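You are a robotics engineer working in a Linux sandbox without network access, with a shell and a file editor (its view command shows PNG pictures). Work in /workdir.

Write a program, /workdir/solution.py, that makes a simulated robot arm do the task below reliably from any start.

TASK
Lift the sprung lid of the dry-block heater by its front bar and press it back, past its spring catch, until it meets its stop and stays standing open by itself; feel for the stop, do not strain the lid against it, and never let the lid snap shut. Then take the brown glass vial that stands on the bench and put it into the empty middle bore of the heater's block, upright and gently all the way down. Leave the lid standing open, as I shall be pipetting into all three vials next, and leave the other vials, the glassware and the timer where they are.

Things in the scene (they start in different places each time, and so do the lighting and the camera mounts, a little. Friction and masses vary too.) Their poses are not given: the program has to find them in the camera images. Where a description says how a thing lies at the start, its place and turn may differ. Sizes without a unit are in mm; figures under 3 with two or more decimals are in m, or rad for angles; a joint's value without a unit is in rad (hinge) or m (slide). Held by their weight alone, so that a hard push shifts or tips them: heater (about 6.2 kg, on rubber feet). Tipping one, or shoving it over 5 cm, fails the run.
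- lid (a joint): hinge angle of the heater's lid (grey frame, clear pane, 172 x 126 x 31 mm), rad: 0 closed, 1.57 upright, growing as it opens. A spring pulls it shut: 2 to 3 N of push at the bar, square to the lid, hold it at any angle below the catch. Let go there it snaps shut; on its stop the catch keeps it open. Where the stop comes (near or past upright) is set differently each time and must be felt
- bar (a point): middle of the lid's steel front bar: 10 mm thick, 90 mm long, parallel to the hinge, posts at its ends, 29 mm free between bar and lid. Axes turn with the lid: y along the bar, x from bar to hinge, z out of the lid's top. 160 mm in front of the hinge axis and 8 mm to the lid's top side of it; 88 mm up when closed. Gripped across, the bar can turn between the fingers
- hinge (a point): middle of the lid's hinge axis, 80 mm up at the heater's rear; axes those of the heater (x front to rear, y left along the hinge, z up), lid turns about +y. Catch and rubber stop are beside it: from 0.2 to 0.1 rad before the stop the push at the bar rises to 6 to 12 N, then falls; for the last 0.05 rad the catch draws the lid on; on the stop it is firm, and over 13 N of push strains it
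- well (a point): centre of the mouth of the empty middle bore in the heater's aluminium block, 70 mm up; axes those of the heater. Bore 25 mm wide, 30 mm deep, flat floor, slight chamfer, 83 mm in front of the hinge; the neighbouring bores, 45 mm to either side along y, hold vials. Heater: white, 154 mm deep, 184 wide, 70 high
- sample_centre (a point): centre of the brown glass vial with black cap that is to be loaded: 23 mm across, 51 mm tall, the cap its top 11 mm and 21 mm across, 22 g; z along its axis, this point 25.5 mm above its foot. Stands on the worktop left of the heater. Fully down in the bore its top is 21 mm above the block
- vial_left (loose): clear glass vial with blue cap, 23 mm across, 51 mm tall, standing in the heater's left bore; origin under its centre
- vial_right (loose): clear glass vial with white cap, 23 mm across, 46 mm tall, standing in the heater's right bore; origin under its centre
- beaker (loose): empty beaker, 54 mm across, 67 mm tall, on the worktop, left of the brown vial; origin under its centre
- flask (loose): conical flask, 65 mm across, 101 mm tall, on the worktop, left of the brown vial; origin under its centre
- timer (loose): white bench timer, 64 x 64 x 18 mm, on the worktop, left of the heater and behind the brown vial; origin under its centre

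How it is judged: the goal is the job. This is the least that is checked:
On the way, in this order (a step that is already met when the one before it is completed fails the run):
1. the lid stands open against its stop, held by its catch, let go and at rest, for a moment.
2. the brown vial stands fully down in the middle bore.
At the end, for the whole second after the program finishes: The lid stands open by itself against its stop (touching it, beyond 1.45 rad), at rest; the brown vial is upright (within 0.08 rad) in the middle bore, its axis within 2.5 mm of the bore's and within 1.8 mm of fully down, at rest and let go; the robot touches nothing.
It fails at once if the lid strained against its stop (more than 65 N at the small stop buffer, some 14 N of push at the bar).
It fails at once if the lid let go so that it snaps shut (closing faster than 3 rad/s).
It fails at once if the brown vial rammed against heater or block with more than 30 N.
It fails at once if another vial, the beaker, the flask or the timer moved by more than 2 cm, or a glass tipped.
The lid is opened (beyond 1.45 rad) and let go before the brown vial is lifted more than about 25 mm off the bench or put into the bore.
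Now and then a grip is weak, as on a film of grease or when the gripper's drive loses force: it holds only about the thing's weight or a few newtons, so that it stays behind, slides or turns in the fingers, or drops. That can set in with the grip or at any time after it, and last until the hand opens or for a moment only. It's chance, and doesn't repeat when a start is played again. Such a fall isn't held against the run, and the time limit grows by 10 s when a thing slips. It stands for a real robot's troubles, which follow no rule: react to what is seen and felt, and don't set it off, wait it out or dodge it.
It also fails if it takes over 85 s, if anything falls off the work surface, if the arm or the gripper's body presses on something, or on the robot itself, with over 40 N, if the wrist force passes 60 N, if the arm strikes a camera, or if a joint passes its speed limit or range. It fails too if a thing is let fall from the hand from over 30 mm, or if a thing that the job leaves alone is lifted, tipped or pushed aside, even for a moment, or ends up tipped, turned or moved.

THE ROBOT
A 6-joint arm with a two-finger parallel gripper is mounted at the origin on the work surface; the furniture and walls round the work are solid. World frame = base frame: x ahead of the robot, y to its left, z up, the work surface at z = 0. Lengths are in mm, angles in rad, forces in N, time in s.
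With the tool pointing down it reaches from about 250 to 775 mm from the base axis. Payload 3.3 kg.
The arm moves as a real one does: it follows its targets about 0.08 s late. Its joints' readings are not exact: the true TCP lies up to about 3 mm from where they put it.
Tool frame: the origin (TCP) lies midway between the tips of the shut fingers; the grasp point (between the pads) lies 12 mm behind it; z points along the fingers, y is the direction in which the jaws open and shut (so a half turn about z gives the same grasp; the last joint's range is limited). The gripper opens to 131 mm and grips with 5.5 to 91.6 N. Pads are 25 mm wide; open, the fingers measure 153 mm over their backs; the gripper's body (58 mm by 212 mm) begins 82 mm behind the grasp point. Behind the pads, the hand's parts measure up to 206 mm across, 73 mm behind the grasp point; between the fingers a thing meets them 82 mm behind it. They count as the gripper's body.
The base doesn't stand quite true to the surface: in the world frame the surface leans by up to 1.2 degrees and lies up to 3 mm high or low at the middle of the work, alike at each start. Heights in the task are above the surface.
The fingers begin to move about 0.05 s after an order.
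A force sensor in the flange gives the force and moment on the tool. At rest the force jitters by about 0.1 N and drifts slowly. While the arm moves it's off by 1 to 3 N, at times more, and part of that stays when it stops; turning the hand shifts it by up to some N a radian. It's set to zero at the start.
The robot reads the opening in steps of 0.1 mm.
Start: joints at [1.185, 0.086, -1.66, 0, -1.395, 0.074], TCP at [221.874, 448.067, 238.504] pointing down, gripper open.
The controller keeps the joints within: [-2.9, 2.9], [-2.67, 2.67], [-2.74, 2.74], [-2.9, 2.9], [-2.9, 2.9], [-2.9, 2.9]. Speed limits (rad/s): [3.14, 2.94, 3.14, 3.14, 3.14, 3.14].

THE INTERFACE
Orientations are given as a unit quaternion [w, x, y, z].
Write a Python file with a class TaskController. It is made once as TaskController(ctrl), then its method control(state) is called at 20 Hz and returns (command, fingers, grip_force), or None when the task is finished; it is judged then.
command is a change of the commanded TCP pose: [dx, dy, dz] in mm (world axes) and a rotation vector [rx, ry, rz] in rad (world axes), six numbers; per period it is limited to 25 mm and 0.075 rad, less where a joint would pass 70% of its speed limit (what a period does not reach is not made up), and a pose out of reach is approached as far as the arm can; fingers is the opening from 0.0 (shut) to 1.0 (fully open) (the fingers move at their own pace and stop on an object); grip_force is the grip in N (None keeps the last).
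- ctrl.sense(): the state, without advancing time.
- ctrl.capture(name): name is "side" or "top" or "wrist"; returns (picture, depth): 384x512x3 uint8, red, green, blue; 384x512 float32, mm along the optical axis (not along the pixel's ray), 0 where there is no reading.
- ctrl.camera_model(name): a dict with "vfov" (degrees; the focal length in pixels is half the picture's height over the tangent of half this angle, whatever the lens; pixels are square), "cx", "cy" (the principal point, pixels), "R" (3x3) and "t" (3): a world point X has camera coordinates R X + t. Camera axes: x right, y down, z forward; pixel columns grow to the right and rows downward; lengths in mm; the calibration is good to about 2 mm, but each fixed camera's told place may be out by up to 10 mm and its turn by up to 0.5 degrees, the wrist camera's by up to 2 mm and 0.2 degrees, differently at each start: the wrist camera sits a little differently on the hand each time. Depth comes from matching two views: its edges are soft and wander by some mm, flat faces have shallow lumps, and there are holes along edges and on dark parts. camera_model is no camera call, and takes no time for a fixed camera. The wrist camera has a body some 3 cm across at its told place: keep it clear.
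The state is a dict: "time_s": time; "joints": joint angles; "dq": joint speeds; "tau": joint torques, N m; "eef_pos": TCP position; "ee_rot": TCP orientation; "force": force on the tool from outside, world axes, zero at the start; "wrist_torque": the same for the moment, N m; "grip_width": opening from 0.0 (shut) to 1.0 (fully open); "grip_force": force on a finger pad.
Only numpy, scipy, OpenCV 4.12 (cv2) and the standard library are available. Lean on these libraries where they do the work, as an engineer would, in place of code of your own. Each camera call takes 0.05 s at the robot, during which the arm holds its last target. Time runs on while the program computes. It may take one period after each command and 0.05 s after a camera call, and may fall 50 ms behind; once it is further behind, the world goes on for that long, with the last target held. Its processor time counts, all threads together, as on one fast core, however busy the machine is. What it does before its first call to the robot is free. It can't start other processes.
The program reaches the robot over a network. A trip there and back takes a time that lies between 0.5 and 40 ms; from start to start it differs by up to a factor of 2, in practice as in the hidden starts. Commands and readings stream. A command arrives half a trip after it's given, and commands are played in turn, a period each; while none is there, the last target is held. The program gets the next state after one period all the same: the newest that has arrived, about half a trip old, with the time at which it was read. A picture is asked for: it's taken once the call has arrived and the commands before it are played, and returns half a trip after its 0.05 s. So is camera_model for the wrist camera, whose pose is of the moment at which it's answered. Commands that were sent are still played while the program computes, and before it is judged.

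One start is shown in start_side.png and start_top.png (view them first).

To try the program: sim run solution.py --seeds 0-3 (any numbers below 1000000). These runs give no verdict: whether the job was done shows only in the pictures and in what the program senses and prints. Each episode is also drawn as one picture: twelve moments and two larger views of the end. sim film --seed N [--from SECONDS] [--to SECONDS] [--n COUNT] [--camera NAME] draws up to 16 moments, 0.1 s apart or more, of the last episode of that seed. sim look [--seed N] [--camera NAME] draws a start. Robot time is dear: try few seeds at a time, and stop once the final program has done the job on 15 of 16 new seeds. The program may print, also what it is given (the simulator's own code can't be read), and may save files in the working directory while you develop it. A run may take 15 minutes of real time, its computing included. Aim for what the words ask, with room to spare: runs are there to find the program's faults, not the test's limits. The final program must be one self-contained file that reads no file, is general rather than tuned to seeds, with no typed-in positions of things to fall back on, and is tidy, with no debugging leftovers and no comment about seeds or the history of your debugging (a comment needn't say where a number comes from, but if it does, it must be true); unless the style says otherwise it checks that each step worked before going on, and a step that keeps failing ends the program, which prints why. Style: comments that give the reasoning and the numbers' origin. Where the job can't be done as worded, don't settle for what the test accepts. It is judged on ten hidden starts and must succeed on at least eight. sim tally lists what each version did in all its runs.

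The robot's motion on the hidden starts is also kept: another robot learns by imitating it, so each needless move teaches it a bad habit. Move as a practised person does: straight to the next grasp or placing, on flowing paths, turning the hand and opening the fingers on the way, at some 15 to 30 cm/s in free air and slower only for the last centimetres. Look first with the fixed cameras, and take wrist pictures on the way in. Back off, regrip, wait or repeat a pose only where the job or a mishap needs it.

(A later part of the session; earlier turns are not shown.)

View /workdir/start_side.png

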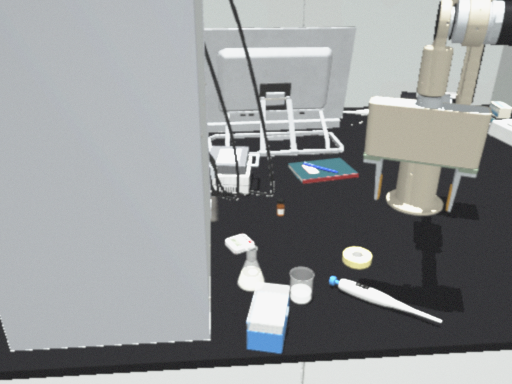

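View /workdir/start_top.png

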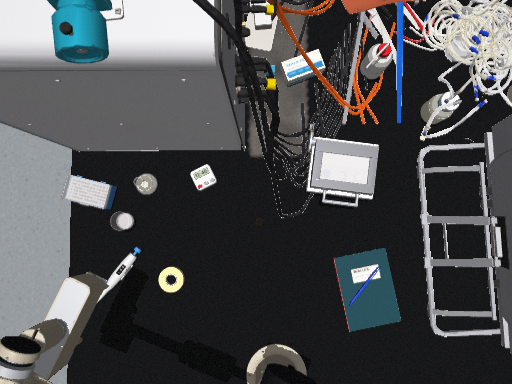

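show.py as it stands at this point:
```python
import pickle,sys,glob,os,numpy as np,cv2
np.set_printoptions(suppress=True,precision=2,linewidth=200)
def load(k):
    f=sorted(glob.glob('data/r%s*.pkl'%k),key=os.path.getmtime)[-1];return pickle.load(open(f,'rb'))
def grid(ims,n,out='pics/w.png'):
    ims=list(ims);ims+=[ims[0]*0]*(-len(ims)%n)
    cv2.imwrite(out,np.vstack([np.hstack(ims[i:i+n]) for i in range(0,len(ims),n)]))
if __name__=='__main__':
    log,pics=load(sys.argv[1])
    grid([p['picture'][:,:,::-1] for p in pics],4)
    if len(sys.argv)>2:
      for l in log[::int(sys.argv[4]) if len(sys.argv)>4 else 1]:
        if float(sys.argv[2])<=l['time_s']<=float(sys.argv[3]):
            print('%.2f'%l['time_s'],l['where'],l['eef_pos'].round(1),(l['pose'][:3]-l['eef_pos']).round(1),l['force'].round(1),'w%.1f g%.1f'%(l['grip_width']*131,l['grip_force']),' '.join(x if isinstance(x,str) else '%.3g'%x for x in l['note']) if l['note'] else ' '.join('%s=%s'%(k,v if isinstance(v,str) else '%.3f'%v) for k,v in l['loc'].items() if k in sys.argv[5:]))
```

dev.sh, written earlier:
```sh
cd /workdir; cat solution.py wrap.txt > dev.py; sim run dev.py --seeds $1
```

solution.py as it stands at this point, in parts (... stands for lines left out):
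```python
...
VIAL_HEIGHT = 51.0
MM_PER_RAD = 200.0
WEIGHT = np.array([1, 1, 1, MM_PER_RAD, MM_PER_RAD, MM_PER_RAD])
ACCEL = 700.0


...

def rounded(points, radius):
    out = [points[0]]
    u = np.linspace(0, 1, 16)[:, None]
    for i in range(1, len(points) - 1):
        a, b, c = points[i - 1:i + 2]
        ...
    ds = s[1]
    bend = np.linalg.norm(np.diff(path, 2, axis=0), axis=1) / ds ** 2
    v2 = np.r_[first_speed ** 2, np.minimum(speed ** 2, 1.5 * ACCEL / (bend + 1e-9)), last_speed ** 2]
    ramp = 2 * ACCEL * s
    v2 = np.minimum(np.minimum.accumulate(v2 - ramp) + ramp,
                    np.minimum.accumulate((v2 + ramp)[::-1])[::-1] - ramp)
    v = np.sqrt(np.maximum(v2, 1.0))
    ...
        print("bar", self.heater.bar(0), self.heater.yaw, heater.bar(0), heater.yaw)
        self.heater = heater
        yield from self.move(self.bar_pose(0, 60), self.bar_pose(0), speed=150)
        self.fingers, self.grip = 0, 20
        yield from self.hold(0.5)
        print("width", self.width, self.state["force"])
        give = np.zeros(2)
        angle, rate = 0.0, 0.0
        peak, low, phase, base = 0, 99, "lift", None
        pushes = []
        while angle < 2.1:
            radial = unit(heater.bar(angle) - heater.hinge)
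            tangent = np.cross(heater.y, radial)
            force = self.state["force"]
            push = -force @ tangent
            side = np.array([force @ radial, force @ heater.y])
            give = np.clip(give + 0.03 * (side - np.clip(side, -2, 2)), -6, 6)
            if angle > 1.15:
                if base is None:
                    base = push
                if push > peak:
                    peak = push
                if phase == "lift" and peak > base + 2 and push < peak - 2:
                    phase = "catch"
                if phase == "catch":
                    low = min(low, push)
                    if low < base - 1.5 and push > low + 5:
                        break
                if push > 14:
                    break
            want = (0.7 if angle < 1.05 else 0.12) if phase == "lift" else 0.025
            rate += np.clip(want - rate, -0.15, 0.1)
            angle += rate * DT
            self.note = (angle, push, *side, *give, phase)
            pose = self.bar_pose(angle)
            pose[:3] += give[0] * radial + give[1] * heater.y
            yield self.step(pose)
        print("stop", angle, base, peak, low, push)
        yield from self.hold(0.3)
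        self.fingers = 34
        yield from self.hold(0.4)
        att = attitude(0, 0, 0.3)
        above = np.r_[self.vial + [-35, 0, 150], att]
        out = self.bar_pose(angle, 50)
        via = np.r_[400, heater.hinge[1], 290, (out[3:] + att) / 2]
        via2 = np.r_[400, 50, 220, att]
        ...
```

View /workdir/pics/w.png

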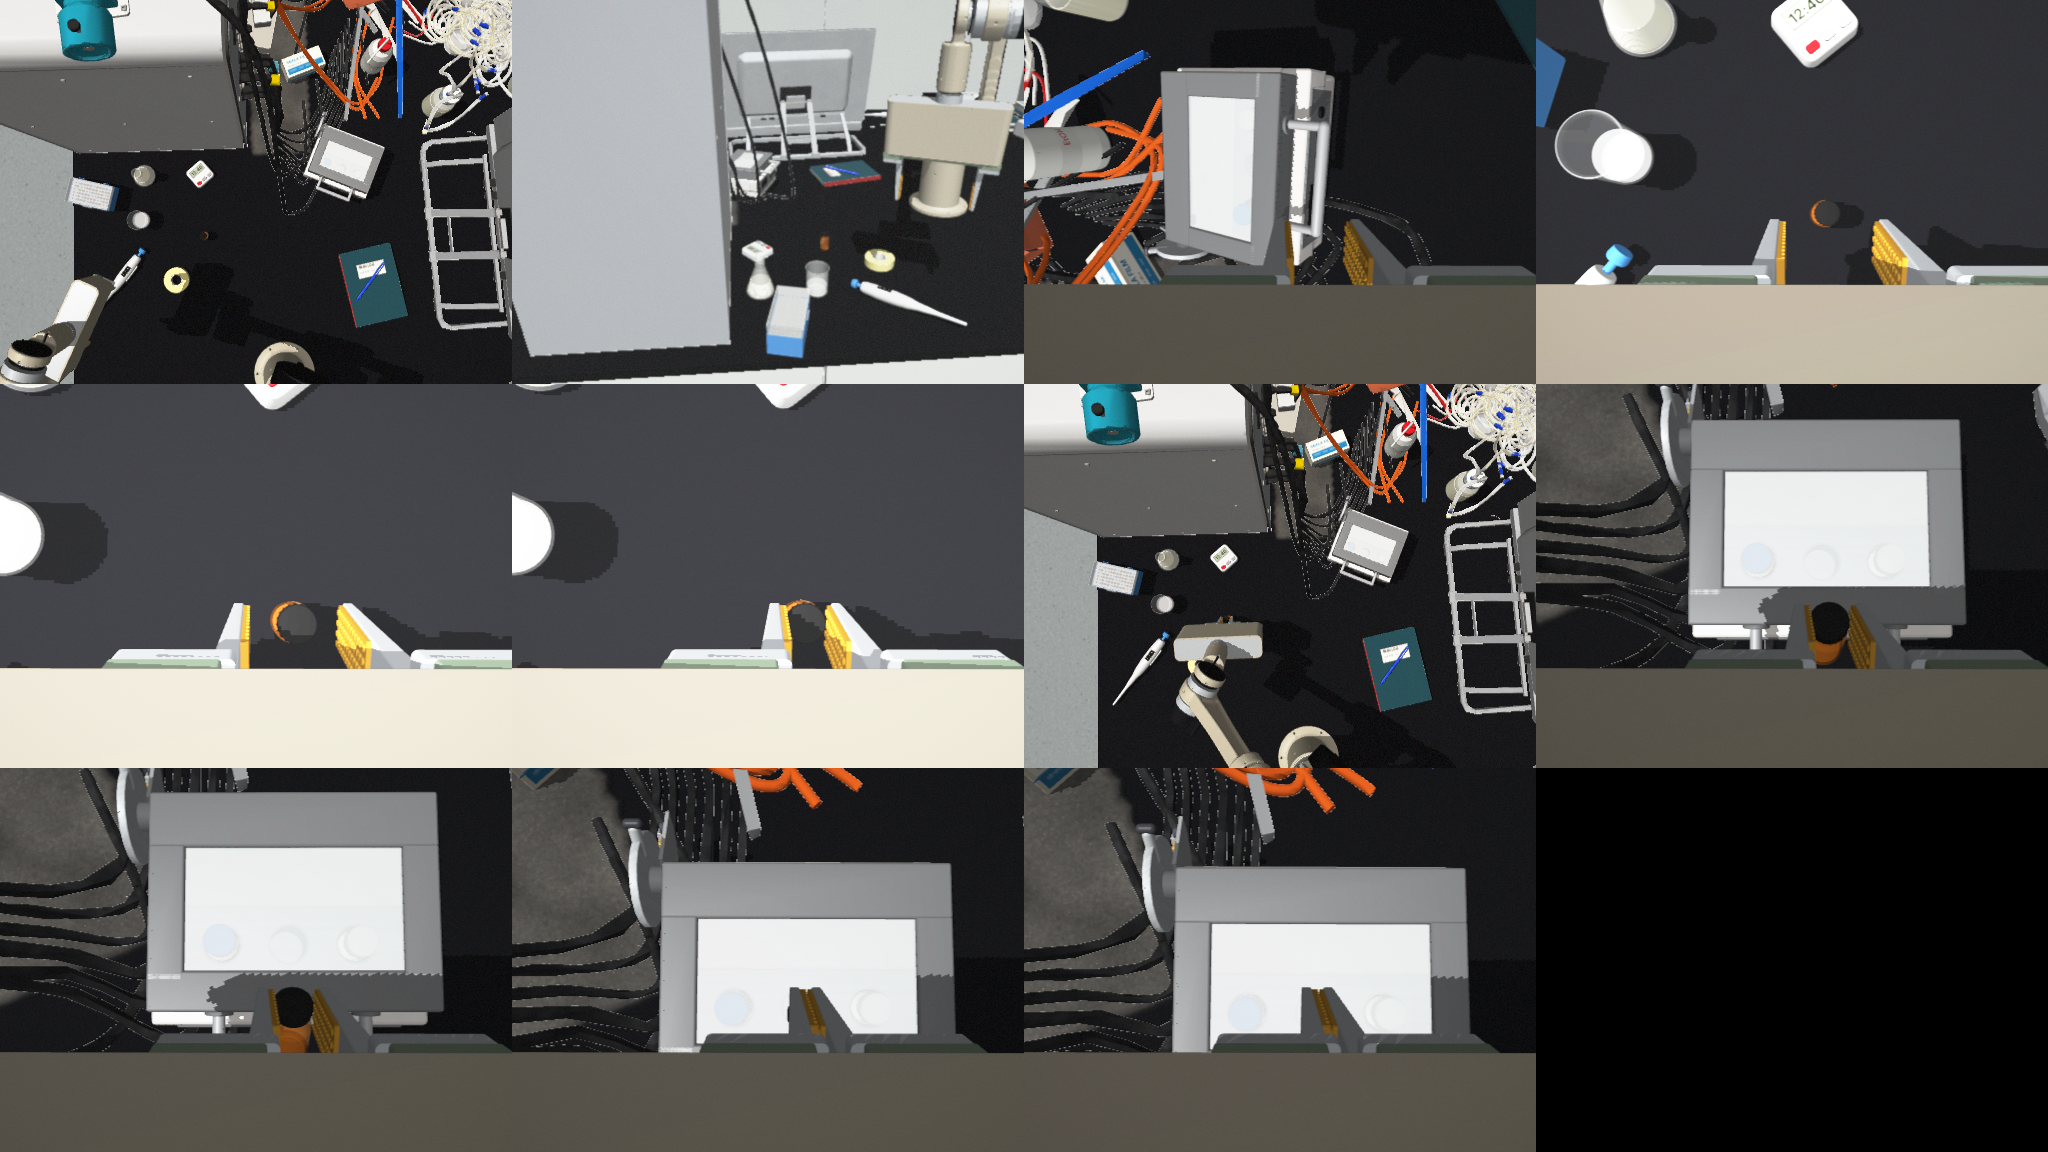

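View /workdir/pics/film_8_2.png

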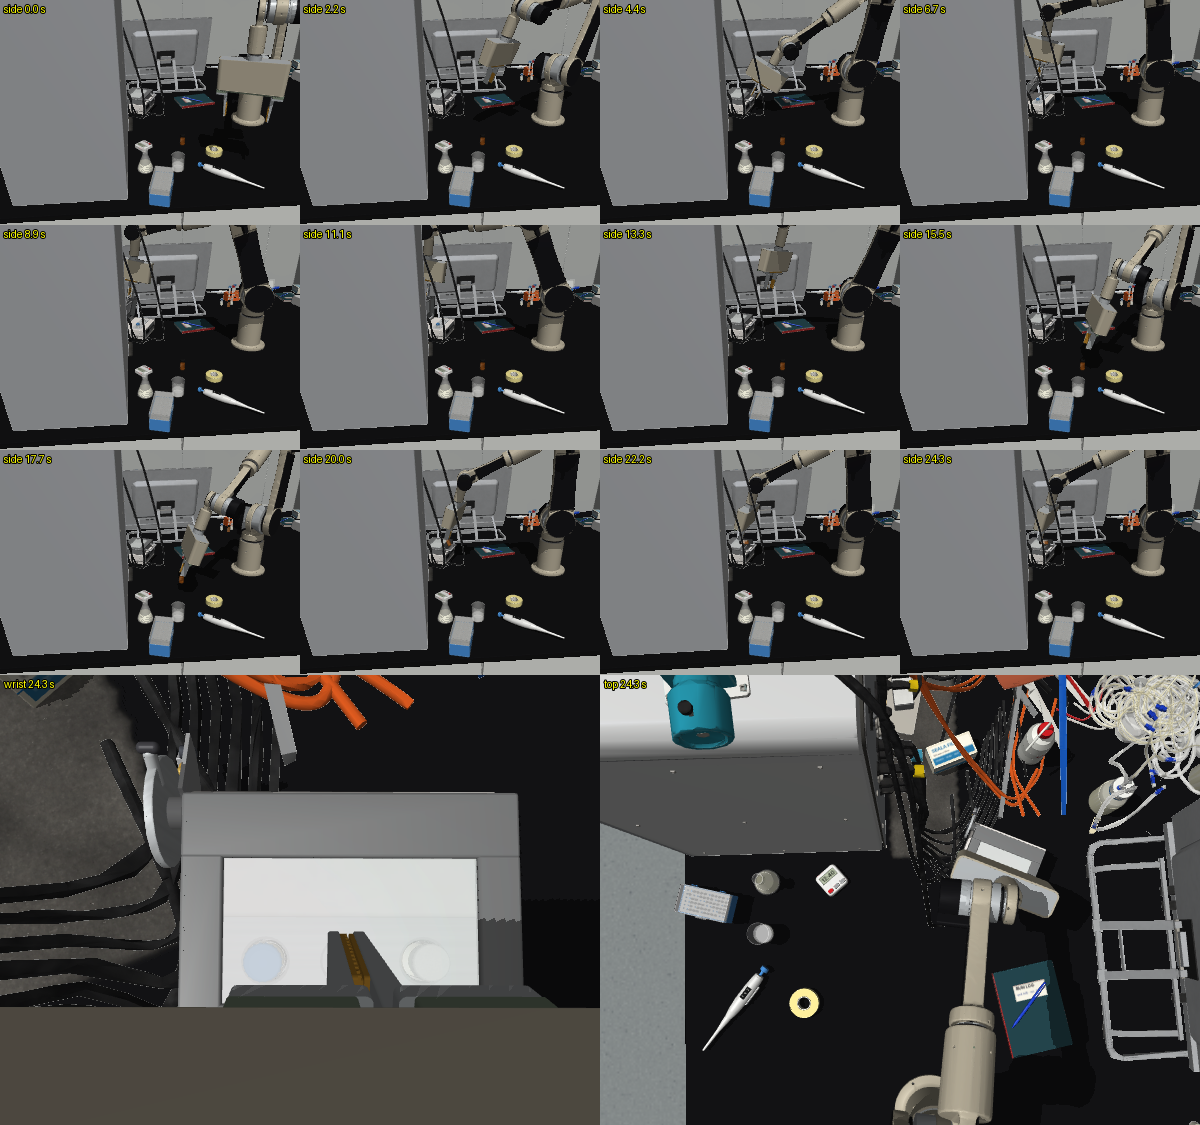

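```bash
cd /workdir; python3 - <<'E'
s=open('solution.py').read()
s=s.replace("u = np.linspace(0, 1, 16)[:, None]","u = np.linspace(0, 1, 300)[:, None]")
s=s.replace("    ramp = 2 * ACCEL * s\n","    v2 = np.minimum(v2, (np.maximum(last_speed, 15) + 5 * (s[-1] - s)) ** 2)\n    ramp = 2 * ACCEL * s\n").replace("ACCEL = 700.0","ACCEL = 600.0")
a=s.index("        give = np.zeros(2)"); b=s.index("        att = attitude(0, 0, 0.3)\n")
s=s[:a]+'''        give = np.zeros(2)
        angle, rate = 0.0, 0.0
        peak, low, phase, base = 0, 99, "lift", None
        pushes = []
        while angle < 2.1:
            radial = unit(heater.bar(angle) - heater.hinge)
            tangent = np.cross(heater.y, radial)
            force = self.state["force"]
            push = -force @ tangent
            pushes.append(push)
            side = np.array([force @ radial, force @ heater.y])
            give = np.clip(give + 0.03 * (side - np.clip(side, -6, 6)), -4, 4)
            if angle > 1.2:
                if base is None:
                    base = np.median(pushes[-10:])
                peak = max(peak, np.mean(pushes[-3:]))
                if phase == "lift" and np.mean(pushes[-2:]) < peak - 3:
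                    phase, crest = "catch", angle
                if phase == "catch":
                    low = min(low, push)
                    if angle > crest + 0.04 and push > max(base, low + 3):
                        break
                if push > base + 14:
                    break
            want = np.interp(angle, [0.9, 1.2], [0.9, 0.15]) if phase == "lift" else 0.025
            rate += np.clip(want - rate, -0.15, 0.1)
            angle += rate * DT
            self.note = (angle, push, *side, *give, phase)
            pose = self.bar_pose(angle)
            pose[:3] += give[0] * radial + give[1] * heater.y
            yield self.step(pose)
        print("stop", angle, base, peak, low, push)
        yield from self.hold(0.4)
        self.fingers = 34
        yield from self.hold(0.5)
        if self.state["grip_force"] > 0.4:
            raise Failed("lid leans")
'''+s[b:]
s=s.replace("        self.fingers, self.grip = 0, 20\n","        yield from self.hold(0.05)\n        self.fingers, self.grip = 0, 20\n")
open('solution.py','w').write(s)
E
sh dev.sh 2; python3 show.py '' 4.3 5.6;  python3 show.py '' 6.2 16 | cut -c1-150 | head -150
```

View /workdir/pics/w.png

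```text
seed 2: ran (28.02 s)
  peaks (forces smoothed over 0.04 s; joint_speed as a share of its limit): {'wrist_N': 14.97, 'joint_speed': 0.33}
  printed:
    [(np.int64(20), array([403.23962839, 214.86882252,   4.27971022])), (np.int64(118), array([407.93977438, 234.63386448, -10.1830919 ]))]
    bar [ 506.86834232 -141.00928077   96.57506016] -0.3668634896477556 [ 497.88071427 -139.55276638   90.47833688] -0.4242627491587394
    width 9.437033084311633 [-8.20206939  5.04450372  0.07682075]
    stop 1.6694843737761322 5.284396285819758 13.630515412691524 3.8411018128739425 6.919208432055432
    cap [388.42940618 216.23233571  47.92181132] 418 51.39515277688744
    vial [407.93977438 234.63386448 -10.1830919 ] [388.34004192 215.86831538  -3.07681125]
    width 20.761472785485594 [-1.10787858 -0.25901218  3.15253566]
    down 26 [-0.94652427 -0.13265555  6.44794786]
    saved r76148_21391
seed 2 drawn, picture: /workdir/pics/film_9_2.png
1 run
4.34 move [ 491.5 -136.   105.2] [  7.1  -3.9 -16.1] [-1.3  1.  -0.4] w27.9 g0.0 
4.39 move [ 493.3 -137.2   98.3] [  6.6  -3.3 -11.8] [-2.9  0.5 -1.2] w27.9 g0.0 
4.44 move [ 494.5 -138.2   92.3] [ 6.4 -2.8 -7.8] [-1.8  0.9 -1.3] w27.9 g0.0 
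4.49 move [ 495.4 -138.9   87.6] [ 6.3 -2.3 -4.7] [-3.1  1.8 -1. ] w27.9 g0.0 
4.54 move [ 496.6 -139.6   84.6] [ 5.7 -2.  -3. ] [-2.8  0.6 -0.8] w27.9 g0.0 
4.59 move [ 498.2 -140.2   83.1] [ 4.4 -1.5 -2. ] [-2.2  1.  -0.8] w27.9 g0.0 
4.64 move [ 499.9 -140.7   82.3] [ 3.  -1.1 -1.8] [-1.9  0.7 -0.1] w27.9 g0.0 
4.69 move [ 501.3 -141.    81.8] [ 1.9 -0.9 -1.9] [-1.9  0.5  0.1] w27.9 g0.0 
4.74 hold [ 502.1 -141.3   81.5] [ 1.  -0.6 -1.5] [-1.8  0.8 -0.5] w27.9 g0.0 
4.79 hold [ 502.6 -141.5   81.2] [ 0.5 -0.5 -1.2] [-1.8  1.2 -0.6] w27.9 g0.0 
4.84 hold [ 503.  -141.6   80.9] [ 0.1 -0.3 -0.9] [-1.8  1.4 -0.6] w27.9 g0.0 
4.89 hold [ 503.2 -141.7   80.7] [-0.  -0.3 -0.7] [-1.9  0.6 -0.6] w27.7 g0.0 
4.94 hold [ 503.2 -141.7   80.6] [-0.  -0.3 -0.7] [-2.   0.9 -0.5] w21.5 g0.0 
4.99 hold [ 503.2 -141.7   80.6] [-0.  -0.2 -0.7] [-2.2  1.  -0.6] w11.8 g0.0 
5.04 hold [ 503.1 -141.7   80.5] [ 0.1 -0.3 -0.6] [-9.4  5.4 -0.3] w9.4 g20.0 
5.09 hold [ 503.  -141.7   80.4] [ 0.1 -0.3 -0.5] [-8.4  5.1 -0.3] w9.4 g20.0 
5.14 hold [ 503.1 -141.7   80.4] [ 0.1 -0.3 -0.5] [-8.2  5.   0.2] w9.4 g20.0 
5.19 hold [ 503.1 -141.7   80.4] [ 0.1 -0.3 -0.5] [-8.   5.  -0.1] w9.4 g20.0 
5.24 hold [ 503.  -141.7   80.4] [ 0.1 -0.3 -0.5] [-8.2  5.  -0.3] w9.4 g20.0 
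5.29  [ 503.  -141.7   80.4] [ 0.1 -0.2  0.4] [-8.2  5.   0.1] w9.4 g20.0 0.005 0.373 9.54 1.22 0.106 0 lift
5.34  [ 503.  -141.7   80.4] [ 0.  -0.2  2. ] [-8.3  4.9  0. ] w9.4 g20.0 0.015 0.475 9.57 1.08 0.214 0 lift
5.39  [ 503.  -141.7   80.4] [ 0.1 -0.3  4.4] [-8.1  4.8 -0.1] w9.4 g20.0 0.03 0.7 9.36 1.05 0.314 0 lift
5.44  [ 503.  -141.7   80.4] [ 0.2 -0.3  7.6] [-8.3  5.1  0.1] w9.4 g20.0 0.05 0.652 9.65 1.27 0.424 0 lift
5.49  [ 503.  -141.7   80.5] [ 0.7 -0.5 11.4] [-4.2  4.3 -2.1] w9.4 g20.0 0.075 2.65 5.36 2.15 0.424 0 lift
5.54  [ 503.  -141.7   81.8] [ 1.3 -0.8 15. ] [-1.7  3.7 -3.9] w9.4 g20.0 0.105 4.2 2.58 2.66 0.424 0 lift
5.59  [ 503.1 -141.8   84.5] [ 2.1 -1.1 17.8] [-0.8  6.2 -4.5] w9.4 g20.0 0.14 4.97 2.54 5.28 0.424 0 lift
6.24  [ 529.3 -151.8  168.5] [12.  -7.3 14.9] [-8.7 10.2  1.3] w9.4 g20.0 0.72 7.05 9.96 5.76 1.05 0.0921 lift
6.29  [ 533.  -153.3  174.2] [12.8 -7.8 14.3] [-7.3 10.9  1.8] w9.4 g20.0 0.765 6.4 9.27 6.89 1.15 0.119 lift
6.34  [ 537.1 -155.   179.9] [13.4 -8.2 13.5] [-6.6 12.3  1.3] w9.4 g20.0 0.81 7.17 8.57 8.46 1.23 0.193 lift
6.39  [ 541.4 -156.7  185.4] [13.9 -8.6 12.5] [-5.4 11.1 -0.6] w9.4 g20.0 0.855 7.55 5.7 7.87 1.23 0.249 lift
6.44  [ 546.  -158.6  190.7] [14.5 -8.9 11.5] [-3.8 11.1  0.6] w9.4 g20.0 0.9 5.92 5.42 8.55 1.23 0.325 lift
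6.49  [ 550.7 -160.6  195.8] [15.  -9.2 10.6] [-3.9 10.7  1.3] w9.4 g20.0 0.945 5.72 5.7 8.18 1.23 0.391 lift
6.54  [ 555.6 -162.6  200.5] [14.9 -9.3  9.2] [-2.6 10.5  1.3] w9.4 g20.0 0.984 4.91 4.71 8.49 1.23 0.465 lift
6.59  [ 560.7 -164.7  205. ] [14.1 -9.   7.5] [-4.5 10.5  1.3] w9.4 g20.0 1.02 6.56 5.49 7.73 1.23 0.517 lift
6.64  [ 566.  -167.   209.1] [12.6 -8.5  5.5] [-4.6  9.3  0.7] w9.4 g20.0 1.05 6.69 4.45 6.62 1.23 0.536 lift
6.69  [ 571.2 -169.3  212.8] [10.7 -7.6  3.8] [-5.  11.   3.2] w9.4 g20.0 1.08 6.69 6.99 7.99 1.26 0.595 lift
6.74  [ 576.1 -171.4  215.9] [ 8.8 -6.8  2.3] [-3.8 11.3  5. ] w9.4 g20.0 1.1 5.19 8.05 8.73 1.32 0.677 lift
6.79  [ 580.2 -173.2  218.3] [ 7.4 -6.1  1.3] [-4.  11.7  5.6] w9.4 g20.0 1.12 5.39 8.59 9.01 1.4 0.768 lift
6.84  [ 583.7 -174.6  220.2] [ 6.4 -5.7  0.6] [-3.5 10.7  5.2] w9.4 g20.0 1.14 4.94 7.73 8.28 1.45 0.836 lift
6.89  [ 586.9 -176.   221.8] [ 5.3 -5.2  0. ] [-4.2 10.3  7.5] w9.4 g20.0 1.15 4.63 9.97 7.66 1.57 0.886 lift
6.94  [ 590.  -177.4  223.1] [ 4.  -4.6 -0.4] [-5.  11.3  9.2] w9.4 g20.0 1.17 5.21 11.9 8.28 1.75 0.954 lift
6.99  [ 592.5 -178.5  224.3] [ 3.1 -4.2 -0.8] [-4.7  9.6  6.6] w9.4 g20.0 1.18 5.36 9.02 6.8 1.84 0.979 lift
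7.04  [ 594.2 -179.2  225.2] [ 2.8 -4.  -1.1] [-3.4 10.   2.2] w9.4 g20.0 1.19 6 4.5 7.7 1.84 1.03 lift
7.09  [ 595.7 -179.8  225.9] [ 2.6 -4.  -1.4] [-2.9  9.1  0.8] w9.4 g20.0 1.2 5.75 2.85 7.12 1.84 1.06 lift
7.14  [ 597.1 -180.5  226.5] [ 2.3 -3.8 -1.6] [-1.7  9.4  0.9] w9.4 g20.0 1.2 4.81 2.55 7.86 1.84 1.12 lift
7.19  [ 598.5 -181.1  227.1] [ 2.  -3.6 -1.8] [-2.7  9.3  0.7] w9.4 g20.0 1.21 5.7 2.67 7.35 1.84 1.16 lift
7.24  [ 599.9 -181.6  227.7] [ 1.7 -3.5 -2. ] [-3.   8.8  0.9] w9.4 g20.0 1.22 5.81 2.81 6.81 1.84 1.18 lift
7.29  [ 601.1 -182.1  228.1] [ 1.6 -3.5 -2.1] [-3.3  8.8  1.1] w9.4 g20.0 1.23 6.02 3.06 6.61 1.84 1.2 lift
7.34  [ 602.1 -182.6  228.6] [ 1.6 -3.5 -2.2] [-3.9  9.5  0.6] w9.4 g20.0 1.23 6.95 2.8 7.04 1.84 1.23 lift
7.39  [ 603.1 -183.   229. ] [ 1.7 -3.5 -2.2] [-3.2  9.5  1. ] w9.4 g20.0 1.24 6.25 2.89 7.39 1.84 1.27 lift
7.44  [ 604.2 -183.5  229.4] [ 1.7 -3.5 -2.3] [-3.   8.7  1.5] w9.4 g20.0 1.25 5.62 3.21 6.74 1.84 1.3 lift
7.49  [ 605.2 -183.9  229.7] [ 1.7 -3.5 -2.3] [-3.4  9.3  1.7] w9.4 g20.0 1.26 6.17 3.47 7.08 1.84 1.33 lift
7.54  [ 606.3 -184.4  230.1] [ 1.8 -3.5 -2.4] [-3.1  8.8  0.5] w9.4 g20.0 1.26 6.13 2.16 6.78 1.84 1.35 lift
7.59  [ 607.4 -184.8  230.5] [ 1.7 -3.5 -2.5] [-2.9  8.8  1.4] w9.4 g20.0 1.27 5.64 2.94 6.8 1.84 1.38 lift
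7.64  [ 608.5 -185.3  230.8] [ 1.7 -3.5 -2.5] [-2.9  8.7  1.2] w9.4 g20.0 1.28 5.71 2.68 6.78 1.84 1.4 lift
7.69  [ 609.6 -185.8  231.2] [ 1.7 -3.5 -2.6] [-3.4  8.8  1.3] w9.4 g20.0 1.29 6.2 2.87 6.57 1.84 1.42 lift
7.74  [ 610.7 -186.3  231.6] [ 1.7 -3.5 -2.7] [-3.3  8.9  1.5] w9.4 g20.0 1.29 6.11 3 6.72 1.84 1.44 lift
7.79  [ 611.8 -186.7  231.9] [ 1.7 -3.5 -2.8] [-3.6  9.4  2. ] w9.4 g20.0 1.3 6.56 3.54 7.07 1.84 1.47 lift
7.84  [ 612.9 -187.2  232.2] [ 1.7 -3.5 -2.8] [-3.9  8.2  1.8] w9.4 g20.0 1.31 6.4 3.27 5.9 1.84 1.47 lift
7.89  [ 614.  -187.7  232.6] [ 1.7 -3.5 -2.9] [-3.2  8.2  2.4] w9.4 g20.0 1.32 5.67 3.71 6.15 1.84 1.48 lift
7.94  [ 615.1 -188.1  232.9] [ 1.7 -3.5 -2.9] [-3.3  8.6  2.7] w9.4 g20.0 1.32 5.81 4.01 6.49 1.84 1.49 lift
7.99  [ 616.2 -188.6  233.2] [ 1.6 -3.5 -3. ] [-3.8  9.2  3.4] w9.4 g20.0 1.33 6.49 4.73 6.82 1.84 1.51 lift
8.04  [ 617.3 -189.1  233.5] [ 1.6 -3.5 -3.1] [-3.5  9.7  3.5] w9.4 g20.0 1.34 6.43 4.77 7.37 1.84 1.56 lift
8.09  [ 618.4 -189.6  233.8] [ 1.6 -3.5 -3.2] [-3.3  9.2  2.4] w9.4 g20.0 1.35 6.29 3.59 7.02 1.84 1.59 lift
8.14  [ 619.5 -190.1  233.9] [ 1.7 -3.4 -3.1] [-3.5  9.1  3.3] w9.4 g20.0 1.35 6.2 4.46 6.86 1.84 1.61 lift
8.19  [ 620.5 -190.6  234.2] [ 1.7 -3.4 -3.2] [-2.9  8.6  2.4] w9.4 g20.0 1.36 5.68 3.43 6.68 1.84 1.63 lift
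8.24  [ 621.7 -191.   234.5] [ 1.7 -3.4 -3.3] [-3.4  9.   2.3] w9.4 g20.0 1.37 6.38 3.36 6.76 1.84 1.66 lift
8.29  [ 622.8 -191.5  234.7] [ 1.7 -3.4 -3.3] [-3.6  9.1  2.8] w9.4 g20.0 1.38 6.55 3.83 6.83 1.84 1.68 lift
8.34  [ 623.9 -192.   234.9] [ 1.7 -3.4 -3.4] [-3.1  8.5  1.8] w9.4 g20.0 1.38 6.01 2.67 6.46 1.84 1.69 lift
8.39  [ 625.  -192.5  235.1] [ 1.7 -3.4 -3.3] [-3.   8.7  3.5] w9.4 g20.0 1.39 5.82 4.32 6.7 1.84 1.72 lift
8.44  [ 626.1 -193.   235.3] [ 1.7 -3.4 -3.4] [-2.4  7.7  2.8] w9.4 g20.0 1.4 4.93 3.44 6.09 1.84 1.72 lift
8.49  [ 627.2 -193.5  235.5] [ 1.6 -3.4 -3.5] [-2.3  7.2  0.5] w9.4 g20.0 1.41 4.98 1.14 5.66 1.84 1.72 lift
8.54  [ 628.3 -194.   235.6] [ 1.7 -3.4 -3.5] [-2.9  8.5  2.8] w9.4 g20.0 1.41 5.73 3.48 6.58 1.84 1.74 lift
8.59  [ 629.4 -194.5  235.8] [ 1.7 -3.4 -3.5] [-2.8  8.1  1.6] w9.4 g20.0 1.42 5.67 2.21 6.24 1.84 1.74 lift
8.64  [ 630.5 -195.   236. ] [ 1.6 -3.4 -3.6] [-2.4  7.7  2.4] w9.4 g20.0 1.43 5.11 2.91 6.02 1.84 1.74 lift
8.69  [ 631.6 -195.5  236.1] [ 1.7 -3.4 -3.6] [-3.1  7.8  2. ] w9.4 g20.0 1.44 5.82 2.55 5.83 1.84 1.74 lift
8.74  [ 632.7 -196.   236.2] [ 1.7 -3.4 -3.6] [-2.3  8.   2.4] w9.4 g20.0 1.44 5.2 2.9 6.36 1.84 1.75 lift
8.79  [ 633.8 -196.5  236.4] [ 1.6 -3.4 -3.7] [-2.6  7.7  3.1] w9.4 g20.0 1.45 5.26 3.48 5.99 1.84 1.75 lift
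8.84  [ 634.9 -197.   236.5] [ 1.7 -3.4 -3.7] [-3.3  7.6  2. ] w9.4 g20.0 1.46 6.03 2.46 5.59 1.84 1.75 lift
8.89  [ 636.  -197.5  236.6] [ 1.7 -3.4 -3.7] [-3.1  8.4  2.9] w9.4 g20.0 1.47 6.06 3.3 6.39 1.84 1.77 lift
8.94  [ 637.1 -198.   236.7] [ 1.7 -3.3 -3.8] [-3.   8.4  1.7] w9.4 g20.0 1.47 6.09 2.08 6.37 1.84 1.78 lift
8.99  [ 638.2 -198.5  236.8] [ 1.7 -3.4 -3.9] [-3.9  8.6  2.9] w9.4 g20.0 1.48 7 3.25 6.25 1.84 1.78 lift
9.04  [ 639.2 -198.9  236.8] [ 1.8 -3.4 -3.8] [-4.2  8.2  3.2] w9.4 g20.0 1.49 7.08 3.49 5.75 1.84 1.78 lift
9.09  [ 640.2 -199.4  236.9] [ 2.  -3.4 -3.9] [-4.8  8.3  4.1] w9.4 g20.0 1.5 7.62 4.31 5.55 1.84 1.78 lift
9.14  [ 641.1 -199.8  237. ] [ 2.1 -3.5 -3.9] [-5.8  8.6  4.6] w9.4 g20.0 1.5 8.67 4.85 5.44 1.84 1.78 lift
9.19  [ 642.1 -200.2  237.1] [ 2.3 -3.6 -4. ] [-6.   9.2  3.9] w9.4 g20.0 1.51 9.18 4.06 5.9 1.84 1.78 lift
9.24  [ 643.1 -200.7  237.1] [ 2.4 -3.6 -4. ] [-6.6  9.6  4.1] w9.4 g20.0 1.52 9.95 4.24 6.05 1.84 1.79 lift
9.29  [ 644.1 -201.2  237.2] [ 2.5 -3.7 -4.1] [-7.4  9.6  5.2] w9.4 g20.0 1.53 10.7 5.22 5.71 1.84 1.79 lift
9.34  [ 645.  -201.6  237.2] [ 2.7 -3.7 -4.1] [-8.3 10.5  6.6] w9.4 g20.0 1.53 11.9 6.52 6.13 1.85 1.79 lift
9.39  [ 646.  -202.   237.3] [ 2.8 -3.8 -4.2] [-9.5 10.4  7.1] w9.4 g20.0 1.54 13 6.99 5.62 1.88 1.79 lift
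9.44  [ 646.9 -202.4  237.3] [ 3.  -3.9 -4.2] [-10.2  10.7   7.8] w9.4 g20.0 1.55 13.8 7.53 5.61 1.93 1.79 lift
9.49  [ 647.8 -202.9  237.4] [ 3.2 -3.9 -4.2] [-10.4  10.5   7.5] w9.4 g20.0 1.56 14 7.16 5.31 1.96 1.79 lift
9.54  [ 649.1 -203.4  237.4] [ 3.  -3.9 -4.3] [-9.6 10.   6. ] w9.4 g20.0 1.56 13 5.61 5.19 1.96 1.79 lift
9.59  [ 650.3 -203.9  237.4] [ 2.9 -3.9 -4.4] [-9.6 10.2  7.1] w9.4 g20.0 1.57 13.3 6.55 5.31 1.98 1.79 lift
9.64  [ 651.5 -204.4  237.4] [ 2.8 -3.9 -4.4] [-7.2  9.5  5.8] w9.4 g20.0 1.58 10.7 5.31 5.74 1.98 1.79 lift
9.69  [ 653.  -205.   237.4] [ 1.5 -3.4 -4.4] [-5.3  8.8  5. ] w9.4 g20.0 1.58 8.75 4.47 5.82 1.98 1.79 catch
9.74  [ 654.5 -205.7  237.4] [ 0.2 -2.8 -4.4] [-4.5  8.2  2.8] w9.4 g20.0 1.58 7.6 2.4 5.67 1.98 1.79 catch
9.79  [ 655.7 -206.2  237.2] [-0.8 -2.4 -4.3] [-4.4  8.3  4.3] w9.4 g20.0 1.58 7.66 3.88 5.77 1.98 1.79 catch
9.84  [ 656.5 -206.5  237.2] [-1.4 -2.1 -4.2] [-3.9  8.2  4.5] w9.4 g20.0 1.58 7.24 4.03 5.89 1.98 1.79 catch
9.89  [ 656.8 -206.7  237.1] [-1.6 -2.  -4.2] [-3.1  8.3  3.7] w9.4 g20.0 1.59 6.45 3.32 6.24 1.98 1.8 catch
9.94  [ 657.  -206.8  237.1] [-1.5 -2.  -4.2] [-3.   7.7  2.6] w9.4 g20.0 1.59 6.03 2.19 5.79 1.98 1.8 catch
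9.99  [ 657.1 -206.8  237.1] [-1.5 -2.1 -4.2] [-2.8  8.1  2.5] w9.4 g20.0 1.59 6.05 2.09 6.2 1.98 1.8 catch
10.04  [ 657.3 -206.9  237.1] [-1.5 -2.1 -4.2] [-3.   8.2  2.5] w9.4 g20.0 1.59 6.3 2.11 6.23 1.98 1.81 catch
10.09  [ 657.5 -207.   237.1] [-1.5 -2.1 -4.2] [-2.9  7.8  2.4] w9.4 g20.0 1.59 5.94 2.04 5.91 1.98 1.81 catch
10.14  [ 657.6 -207.1  237.1] [-1.4 -2.1 -4.2] [-2.9  8.2  2.5] w9.4 g20.0 1.59 6.15 2.06 6.3 1.98 1.82 catch
10.19  [ 657.8 -207.1  237.1] [-1.4 -2.1 -4.2] [-3.1  7.9  2.4] w9.4 g20.0 1.59 6.26 1.93 5.91 1.98 1.82 catch
10.24  [ 657.9 -207.2  237.1] [-1.4 -2.1 -4.2] [-3.2  7.9  2.8] w9.4 g20.0 1.59 6.33 2.33 5.89 1.98 1.82 catch
10.29  [ 658.1 -207.3  237.1] [-1.4 -2.1 -4.2] [-3.3  7.7  2.4] w9.4 g20.0 1.6 6.36 1.99 5.65 1.98 1.82 catch
10.34  [ 658.3 -207.4  237.1] [-1.3 -2.1 -4.2] [-3.4  8.1  3. ] w9.4 g20.0 1.6 6.68 2.5 5.99 1.98 1.82 catch
10.39  [ 658.4 -207.4  237.1] [-1.3 -2.1 -4.2] [-3.5  8.4  3. ] w9.4 g20.0 1.6 6.85 2.49 6.21 1.98 1.82 catch
10.44  [ 658.6 -207.5  237. ] [-1.3 -2.1 -4.2] [-3.3  8.2  3. ] w9.4 g20.0 1.6 6.61 2.51 6.13 1.98 1.83 catch
10.49  [ 658.8 -207.6  237. ] [-1.3 -2.1 -4.3] [-3.9  8.1  2.8] w9.4 g20.0 1.6 7.11 2.23 5.75 1.98 1.83 catch
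10.54  [ 658.9 -207.7  237. ] [-1.2 -2.1 -4.2] [-3.9  8.3  3. ] w9.4 g20.0 1.6 7.18 2.42 5.98 1.98 1.83 catch
10.59  [ 659.1 -207.7  237. ] [-1.2 -2.1 -4.2] [-4.   8.3  3.3] w9.4 g20.0 1.6 7.28 2.77 5.9 1.98 1.83 catch
10.64  [ 659.2 -207.8  237. ] [-1.2 -2.2 -4.3] [-3.9  8.5  3.2] w9.4 g20.0 1.6 7.32 2.63 6.13 1.98 1.83 catch
10.69  [ 659.4 -207.9  237. ] [-1.2 -2.1 -4.3] [-2.5  8.5  3.4] w9.4 g20.0 1.61 5.98 2.88 6.7 1.98 1.85 catch
10.74  [ 659.7 -208.   237. ] [-1.3 -2.1 -4.3] [-1.5  8.1  1.7] w9.4 g20.0 1.61 4.83 1.33 6.73 1.98 1.88 catch
10.79  [ 660.  -208.1  236.9] [-1.4 -2.1 -4.3] [-1.2  7.5  1.9] w9.4 g20.0 1.61 4.31 1.57 6.33 1.98 1.89 catch
10.84  [ 660.2 -208.2  236.9] [-1.4 -2.1 -4.2] [-1.3  6.9  1.5] w9.4 g20.0 1.61 4.14 1.2 5.79 1.98 1.89 catch
10.89  [ 660.5 -208.3  236.9] [-1.5 -2.  -4.2] [-1.1  7.   1.9] w9.4 g20.0 1.61 4 1.54 5.93 1.98 1.89 catch
10.94  [ 660.7 -208.4  236.9] [-1.5 -2.  -4.2] [-1.3  7.   1.6] w9.4 g20.0 1.61 4.17 1.2 5.85 1.98 1.89 catch
10.99  [ 660.9 -208.5  236.8] [-1.6 -2.  -4.2] [-0.9  6.9  1.6] w9.4 g20.0 1.61 3.84 1.27 5.95 1.98 1.89 catch
11.04  [ 661.1 -208.6  236.8] [-1.6 -2.  -4.2] [-1.5  7.3  1.8] w9.4 g20.0 1.61 4.5 1.44 6.03 1.98 1.89 catch
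11.09  [ 661.3 -208.7  236.8] [-1.6 -2.  -4.2] [-1.8  7.3  1.8] w9.4 g20.0 1.62 4.81 1.37 5.92 1.98 1.89 catch
11.14  [ 661.6 -208.8  236.7] [-1.7 -1.9 -4.2] [-1.6  7.3  1.7] w9.4 g20.0 1.62 4.63 1.29 5.95 1.98 1.89 catch
11.19  [ 661.8 -208.9  236.7] [-1.7 -1.9 -4.2] [-1.7  7.1  1.7] w9.4 g20.0 1.62 4.6 1.29 5.81 1.98 1.89 catch
11.24  [ 661.9 -208.9  236.7] [-1.6 -1.9 -4.2] [-1.9  7.4  2.1] w9.4 g20.0 1.62 4.96 1.62 5.98 1.98 1.89 catch
11.29  [ 662.  -209.   236.7] [-1.6 -2.  -4.2] [-2.   7.7  2.1] w9.4 g20.0 1.62 5.19 1.57 6.18 1.98 1.89 catch
11.34  [ 662.2 -209.1  236.6] [-1.5 -2.  -4.2] [-2.2  7.6  1.8] w9.4 g20.0 1.62 5.3 1.33 5.98 1.98 1.89 catch
11.39  [ 662.3 -209.2  236.6] [-1.5 -2.  -4.2] [-2.5  7.4  2.1] w9.4 g20.0 1.62 5.53 1.56 5.73 1.98 1.89 catch
11.44  [ 662.5 -209.2  236.6] [-1.5 -2.  -4.2] [-2.5  7.4  2.1] w9.4 g20.0 1.62 5.47 1.6 5.73 1.98 1.89 catch
11.49  [ 662.7 -209.3  236.6] [-1.5 -2.  -4.2] [-2.7  7.7  2.1] w9.4 g20.0 1.63 5.82 1.5 5.86 1.98 1.89 catch
11.54  [ 662.8 -209.4  236.6] [-1.4 -2.  -4.2] [-2.6  7.7  2.4] w9.4 g20.0 1.63 5.72 1.84 5.92 1.98 1.89 catch
11.59  [ 663.  -209.5  236.6] [-1.4 -2.  -4.2] [-2.6  7.8  1.9] w9.4 g20.0 1.63 5.74 1.28 6.04 1.98 1.89 catch
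11.64  [ 663.2 -209.5  236.6] [-1.4 -2.  -4.2] [-2.6  8.1  1.9] w9.4 g20.0 1.63 5.83 1.31 6.33 1.98 1.9 catch
11.69  [ 663.4 -209.6  236.6] [-1.5 -2.  -4.2] [-2.2  7.1  1.8] w9.4 g20.0 1.63 5.05 1.31 5.55 1.98 1.9 catch
11.74  [ 663.7 -209.7  236.5] [-1.5 -2.  -4.2] [-2.1  7.5  2. ] w9.4 g20.0 1.63 5.18 1.49 5.97 1.98 1.9 catch
11.79  [ 663.9 -209.8  236.5] [-1.6 -2.  -4.2] [-1.8  7.4  1.6] w9.4 g20.0 1.63 4.82 1.05 5.98 1.98 1.9 catch
11.84  [ 664.1 -209.9  236.4] [-1.6 -2.  -4.1] [-1.7  7.2  2.1] w9.4 g20.0 1.63 4.7 1.6 5.89 1.98 1.9 catch
11.89  [ 664.3 -210.   236.4] [-1.6 -1.9 -4.1] [-1.9  7.3  1.8] w9.4 g20.0 1.64 4.94 1.25 5.84 1.98 1.9 catch
11.94  [ 664.4 -210.1  236.4] [-1.5 -2.  -4.2] [-1.9  7.4  2.1] w9.4 g20.0 1.64 4.95 1.51 5.93 1.98 1.9 catch
11.99  [ 664.5 -210.1  236.4] [-1.5 -2.  -4.2] [-2.2  7.5  2.3] w9.4 g20.0 1.64 5.35 1.7 5.93 1.98 1.9 catch
12.04  [ 664.7 -210.2  236.4] [-1.5 -2.  -4.2] [-1.9  7.4  1.8] w9.4 g20.0 1.64 4.9 1.2 5.93 1.98 1.9 catch
12.09  [ 664.9 -210.3  236.3] [-1.5 -2.  -4.2] [-1.6  7.4  1.6] w9.4 g20.0 1.64 4.69 1.09 6.1 1.98 1.91 catch
12.14  [ 665.2 -210.4  236.3] [-1.6 -2.  -4.2] [-2.   7.4  2.1] w9.4 g20.0 1.64 5.08 1.5 5.94 1.98 1.91 catch
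12.19  [ 665.4 -210.5  236.3] [-1.6 -1.9 -4.2] [-1.8  7.5  1.2] w9.4 g20.0 1.64 4.86 0.676 6.09 1.98 1.91 catch
12.24  [ 665.6 -210.6  236.2] [-1.7 -1.9 -4.2] [-1.6  7.3  1.5] w9.4 g20.0 1.64 4.62 0.922 6.01 1.98 1.91 catch
12.29  [ 665.7 -210.7  236.2] [-1.6 -1.9 -4.2] [-1.7  7.6  1.6] w9.4 g20.0 1.65 4.81 1.01 6.22 1.98 1.92 catch
12.34  [ 665.9 -210.7  236.2] [-1.5 -1.9 -4.2] [-1.7  7.5  1.6] w9.4 g20.0 1.65 4.84 1.01 6.12 1.98 1.92 catch
12.39  [ 666.1 -210.8  236.2] [-1.6 -2.  -4.2] [-1.5  7.4  1.6] w9.4 g20.0 1.65 4.6 1.02 6.14 1.98 1.92 catch
12.44  [ 666.3 -210.9  236.1] [-1.6 -1.9 -4.1] [-1.2  7.   0.6] w9.4 g20.0 1.65 3.98 0.127 5.88 1.98 1.92 catch
12.49  [ 666.5 -211.   236.1] [-1.6 -1.9 -4.1] [-1.4  6.8  1.2] w9.4 g20.0 1.65 4.18 0.718 5.65 1.98 1.92 catch
12.54  [ 666.7 -211.1  236.1] [-1.7 -1.9 -4.1] [-1.8  7.2  1.1] w9.4 g20.0 1.65 4.7 0.547 5.88 1.98 1.92 catch
12.59  [ 666.8 -211.2  236. ] [-1.6 -1.9 -4.1] [-1.7  7.2  1.5] w9.4 g20.0 1.65 4.72 0.888 5.88 1.98 1.92 catch
12.64  [ 667.  -211.2  236. ] [-1.6 -2.  -4.1] [-2.1  7.2  1.7] w9.4 g20.0 1.65 5.06 1.04 5.69 1.98 1.92 catch
12.69  [ 667.1 -211.3  236. ] [-1.5 -2.  -4.1] [-1.8  7.3  1.6] w9.4 g20.0 1.66 4.81 0.963 5.93 1.98 1.92 catch
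12.74  [ 667.3 -211.4  236. ] [-1.6 -2.  -4.1] [-1.8  7.3  1.7] w9.4 g20.0 1.66 4.79 1.03 5.89 1.98 1.92 catch
12.79  [ 667.5 -211.4  235.9] [-1.5 -2.  -4.1] [-2.   7.4  1.6] w9.4 g20.0 1.66 5.07 0.906 5.88 1.98 1.92 catch
12.84  [ 667.7 -211.5  235.9] [-1.5 -2.  -4.1] [-1.6  7.3  2.4] w9.4 g20.0 1.66 4.74 1.77 6 1.98 1.92 catch
12.89  [ 667.9 -211.6  235.9] [-1.5 -2.  -4.2] [-2.5  7.9  1.8] w9.4 g20.0 1.66 5.72 1.02 6.14 1.98 1.93 catch
12.94  [ 668.  -211.7  235.9] [-1.5 -2.  -4.2] [-2.5  7.4  2.2] w9.4 g20.0 1.66 5.59 1.5 5.68 1.98 1.93 catch
12.99  [ 668.2 -211.7  235.9] [-1.5 -2.  -4.2] [-2.5  7.4  2.2] w9.4 g20.0 1.66 5.59 1.46 5.74 1.98 1.93 catch
13.04  [ 668.3 -211.8  235.8] [-1.4 -2.  -4.2] [-2.7  7.8  2.1] w9.4 g20.0 1.66 5.9 1.32 5.96 1.98 1.93 catch
13.09  [ 668.4 -211.9  235.8] [-1.4 -2.  -4.2] [-2.9  7.9  2.2] w9.4 g20.0 1.67 6.2 1.37 6.03 1.98 1.93 catch
13.14  [ 668.6 -211.9  235.8] [-1.3 -2.1 -4.2] [-3.   7.8  2.5] w9.4 g20.0 1.67 6.28 1.6 5.91 1.98 1.93 catch
13.19  [ 668.7 -212.   235.8] [-1.3 -2.1 -4.2] [-3.3  7.7  2.3] w9.4 g20.0 1.67 6.43 1.39 5.61 1.98 1.93 catch
13.24  [ 668.9 -212.1  235.7] [-1.3 -2.1 -4.2] [-3.6  8.   2.3] w9.4 g20.0 1.67 6.82 1.32 5.85 1.98 1.93 catch
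13.29 hold [ 669.1 -212.2  235.7] [-1.5 -2.  -4.2] [-3.5  8.3  2.4] w9.4 g20.0 
13.34 hold [ 669.3 -212.3  235.7] [-1.7 -1.9 -4.2] [-3.5  7.9  2.8] w9.4 g20.0 
13.39 hold [ 669.4 -212.3  235.7] [-1.8 -1.8 -4.1] [-3.5  8.3  3.2] w9.4 g20.0 
13.44 hold [ 669.5 -212.4  235.7] [-1.9 -1.8 -4.1] [-3.7  8.   3. ] w9.4 g20.0 
13.49 hold [ 669.5 -212.4  235.7] [-1.9 -1.8 -4.1] [-3.8  8.   3.1] w9.4 g20.0 
13.54 hold [ 669.5 -212.4  235.7] [-1.9 -1.8 -4.1] [-4.   8.1  3.1] w9.4 g20.0 
13.59 hold [ 669.5 -212.4  235.7] [-1.9 -1.8 -4.2] [-4.1  7.8  2.9] w9.4 g20.0 
13.64 hold [ 669.5 -212.3  235.7] [-1.9 -1.8 -4.2] [-3.8  8.1  2.9] w9.4 g20.0 
13.69 hold [ 669.5 -212.3  235.7] [-1.9 -1.8 -4.1] [-3.9  7.9  3.1] w9.4 g20.0
```

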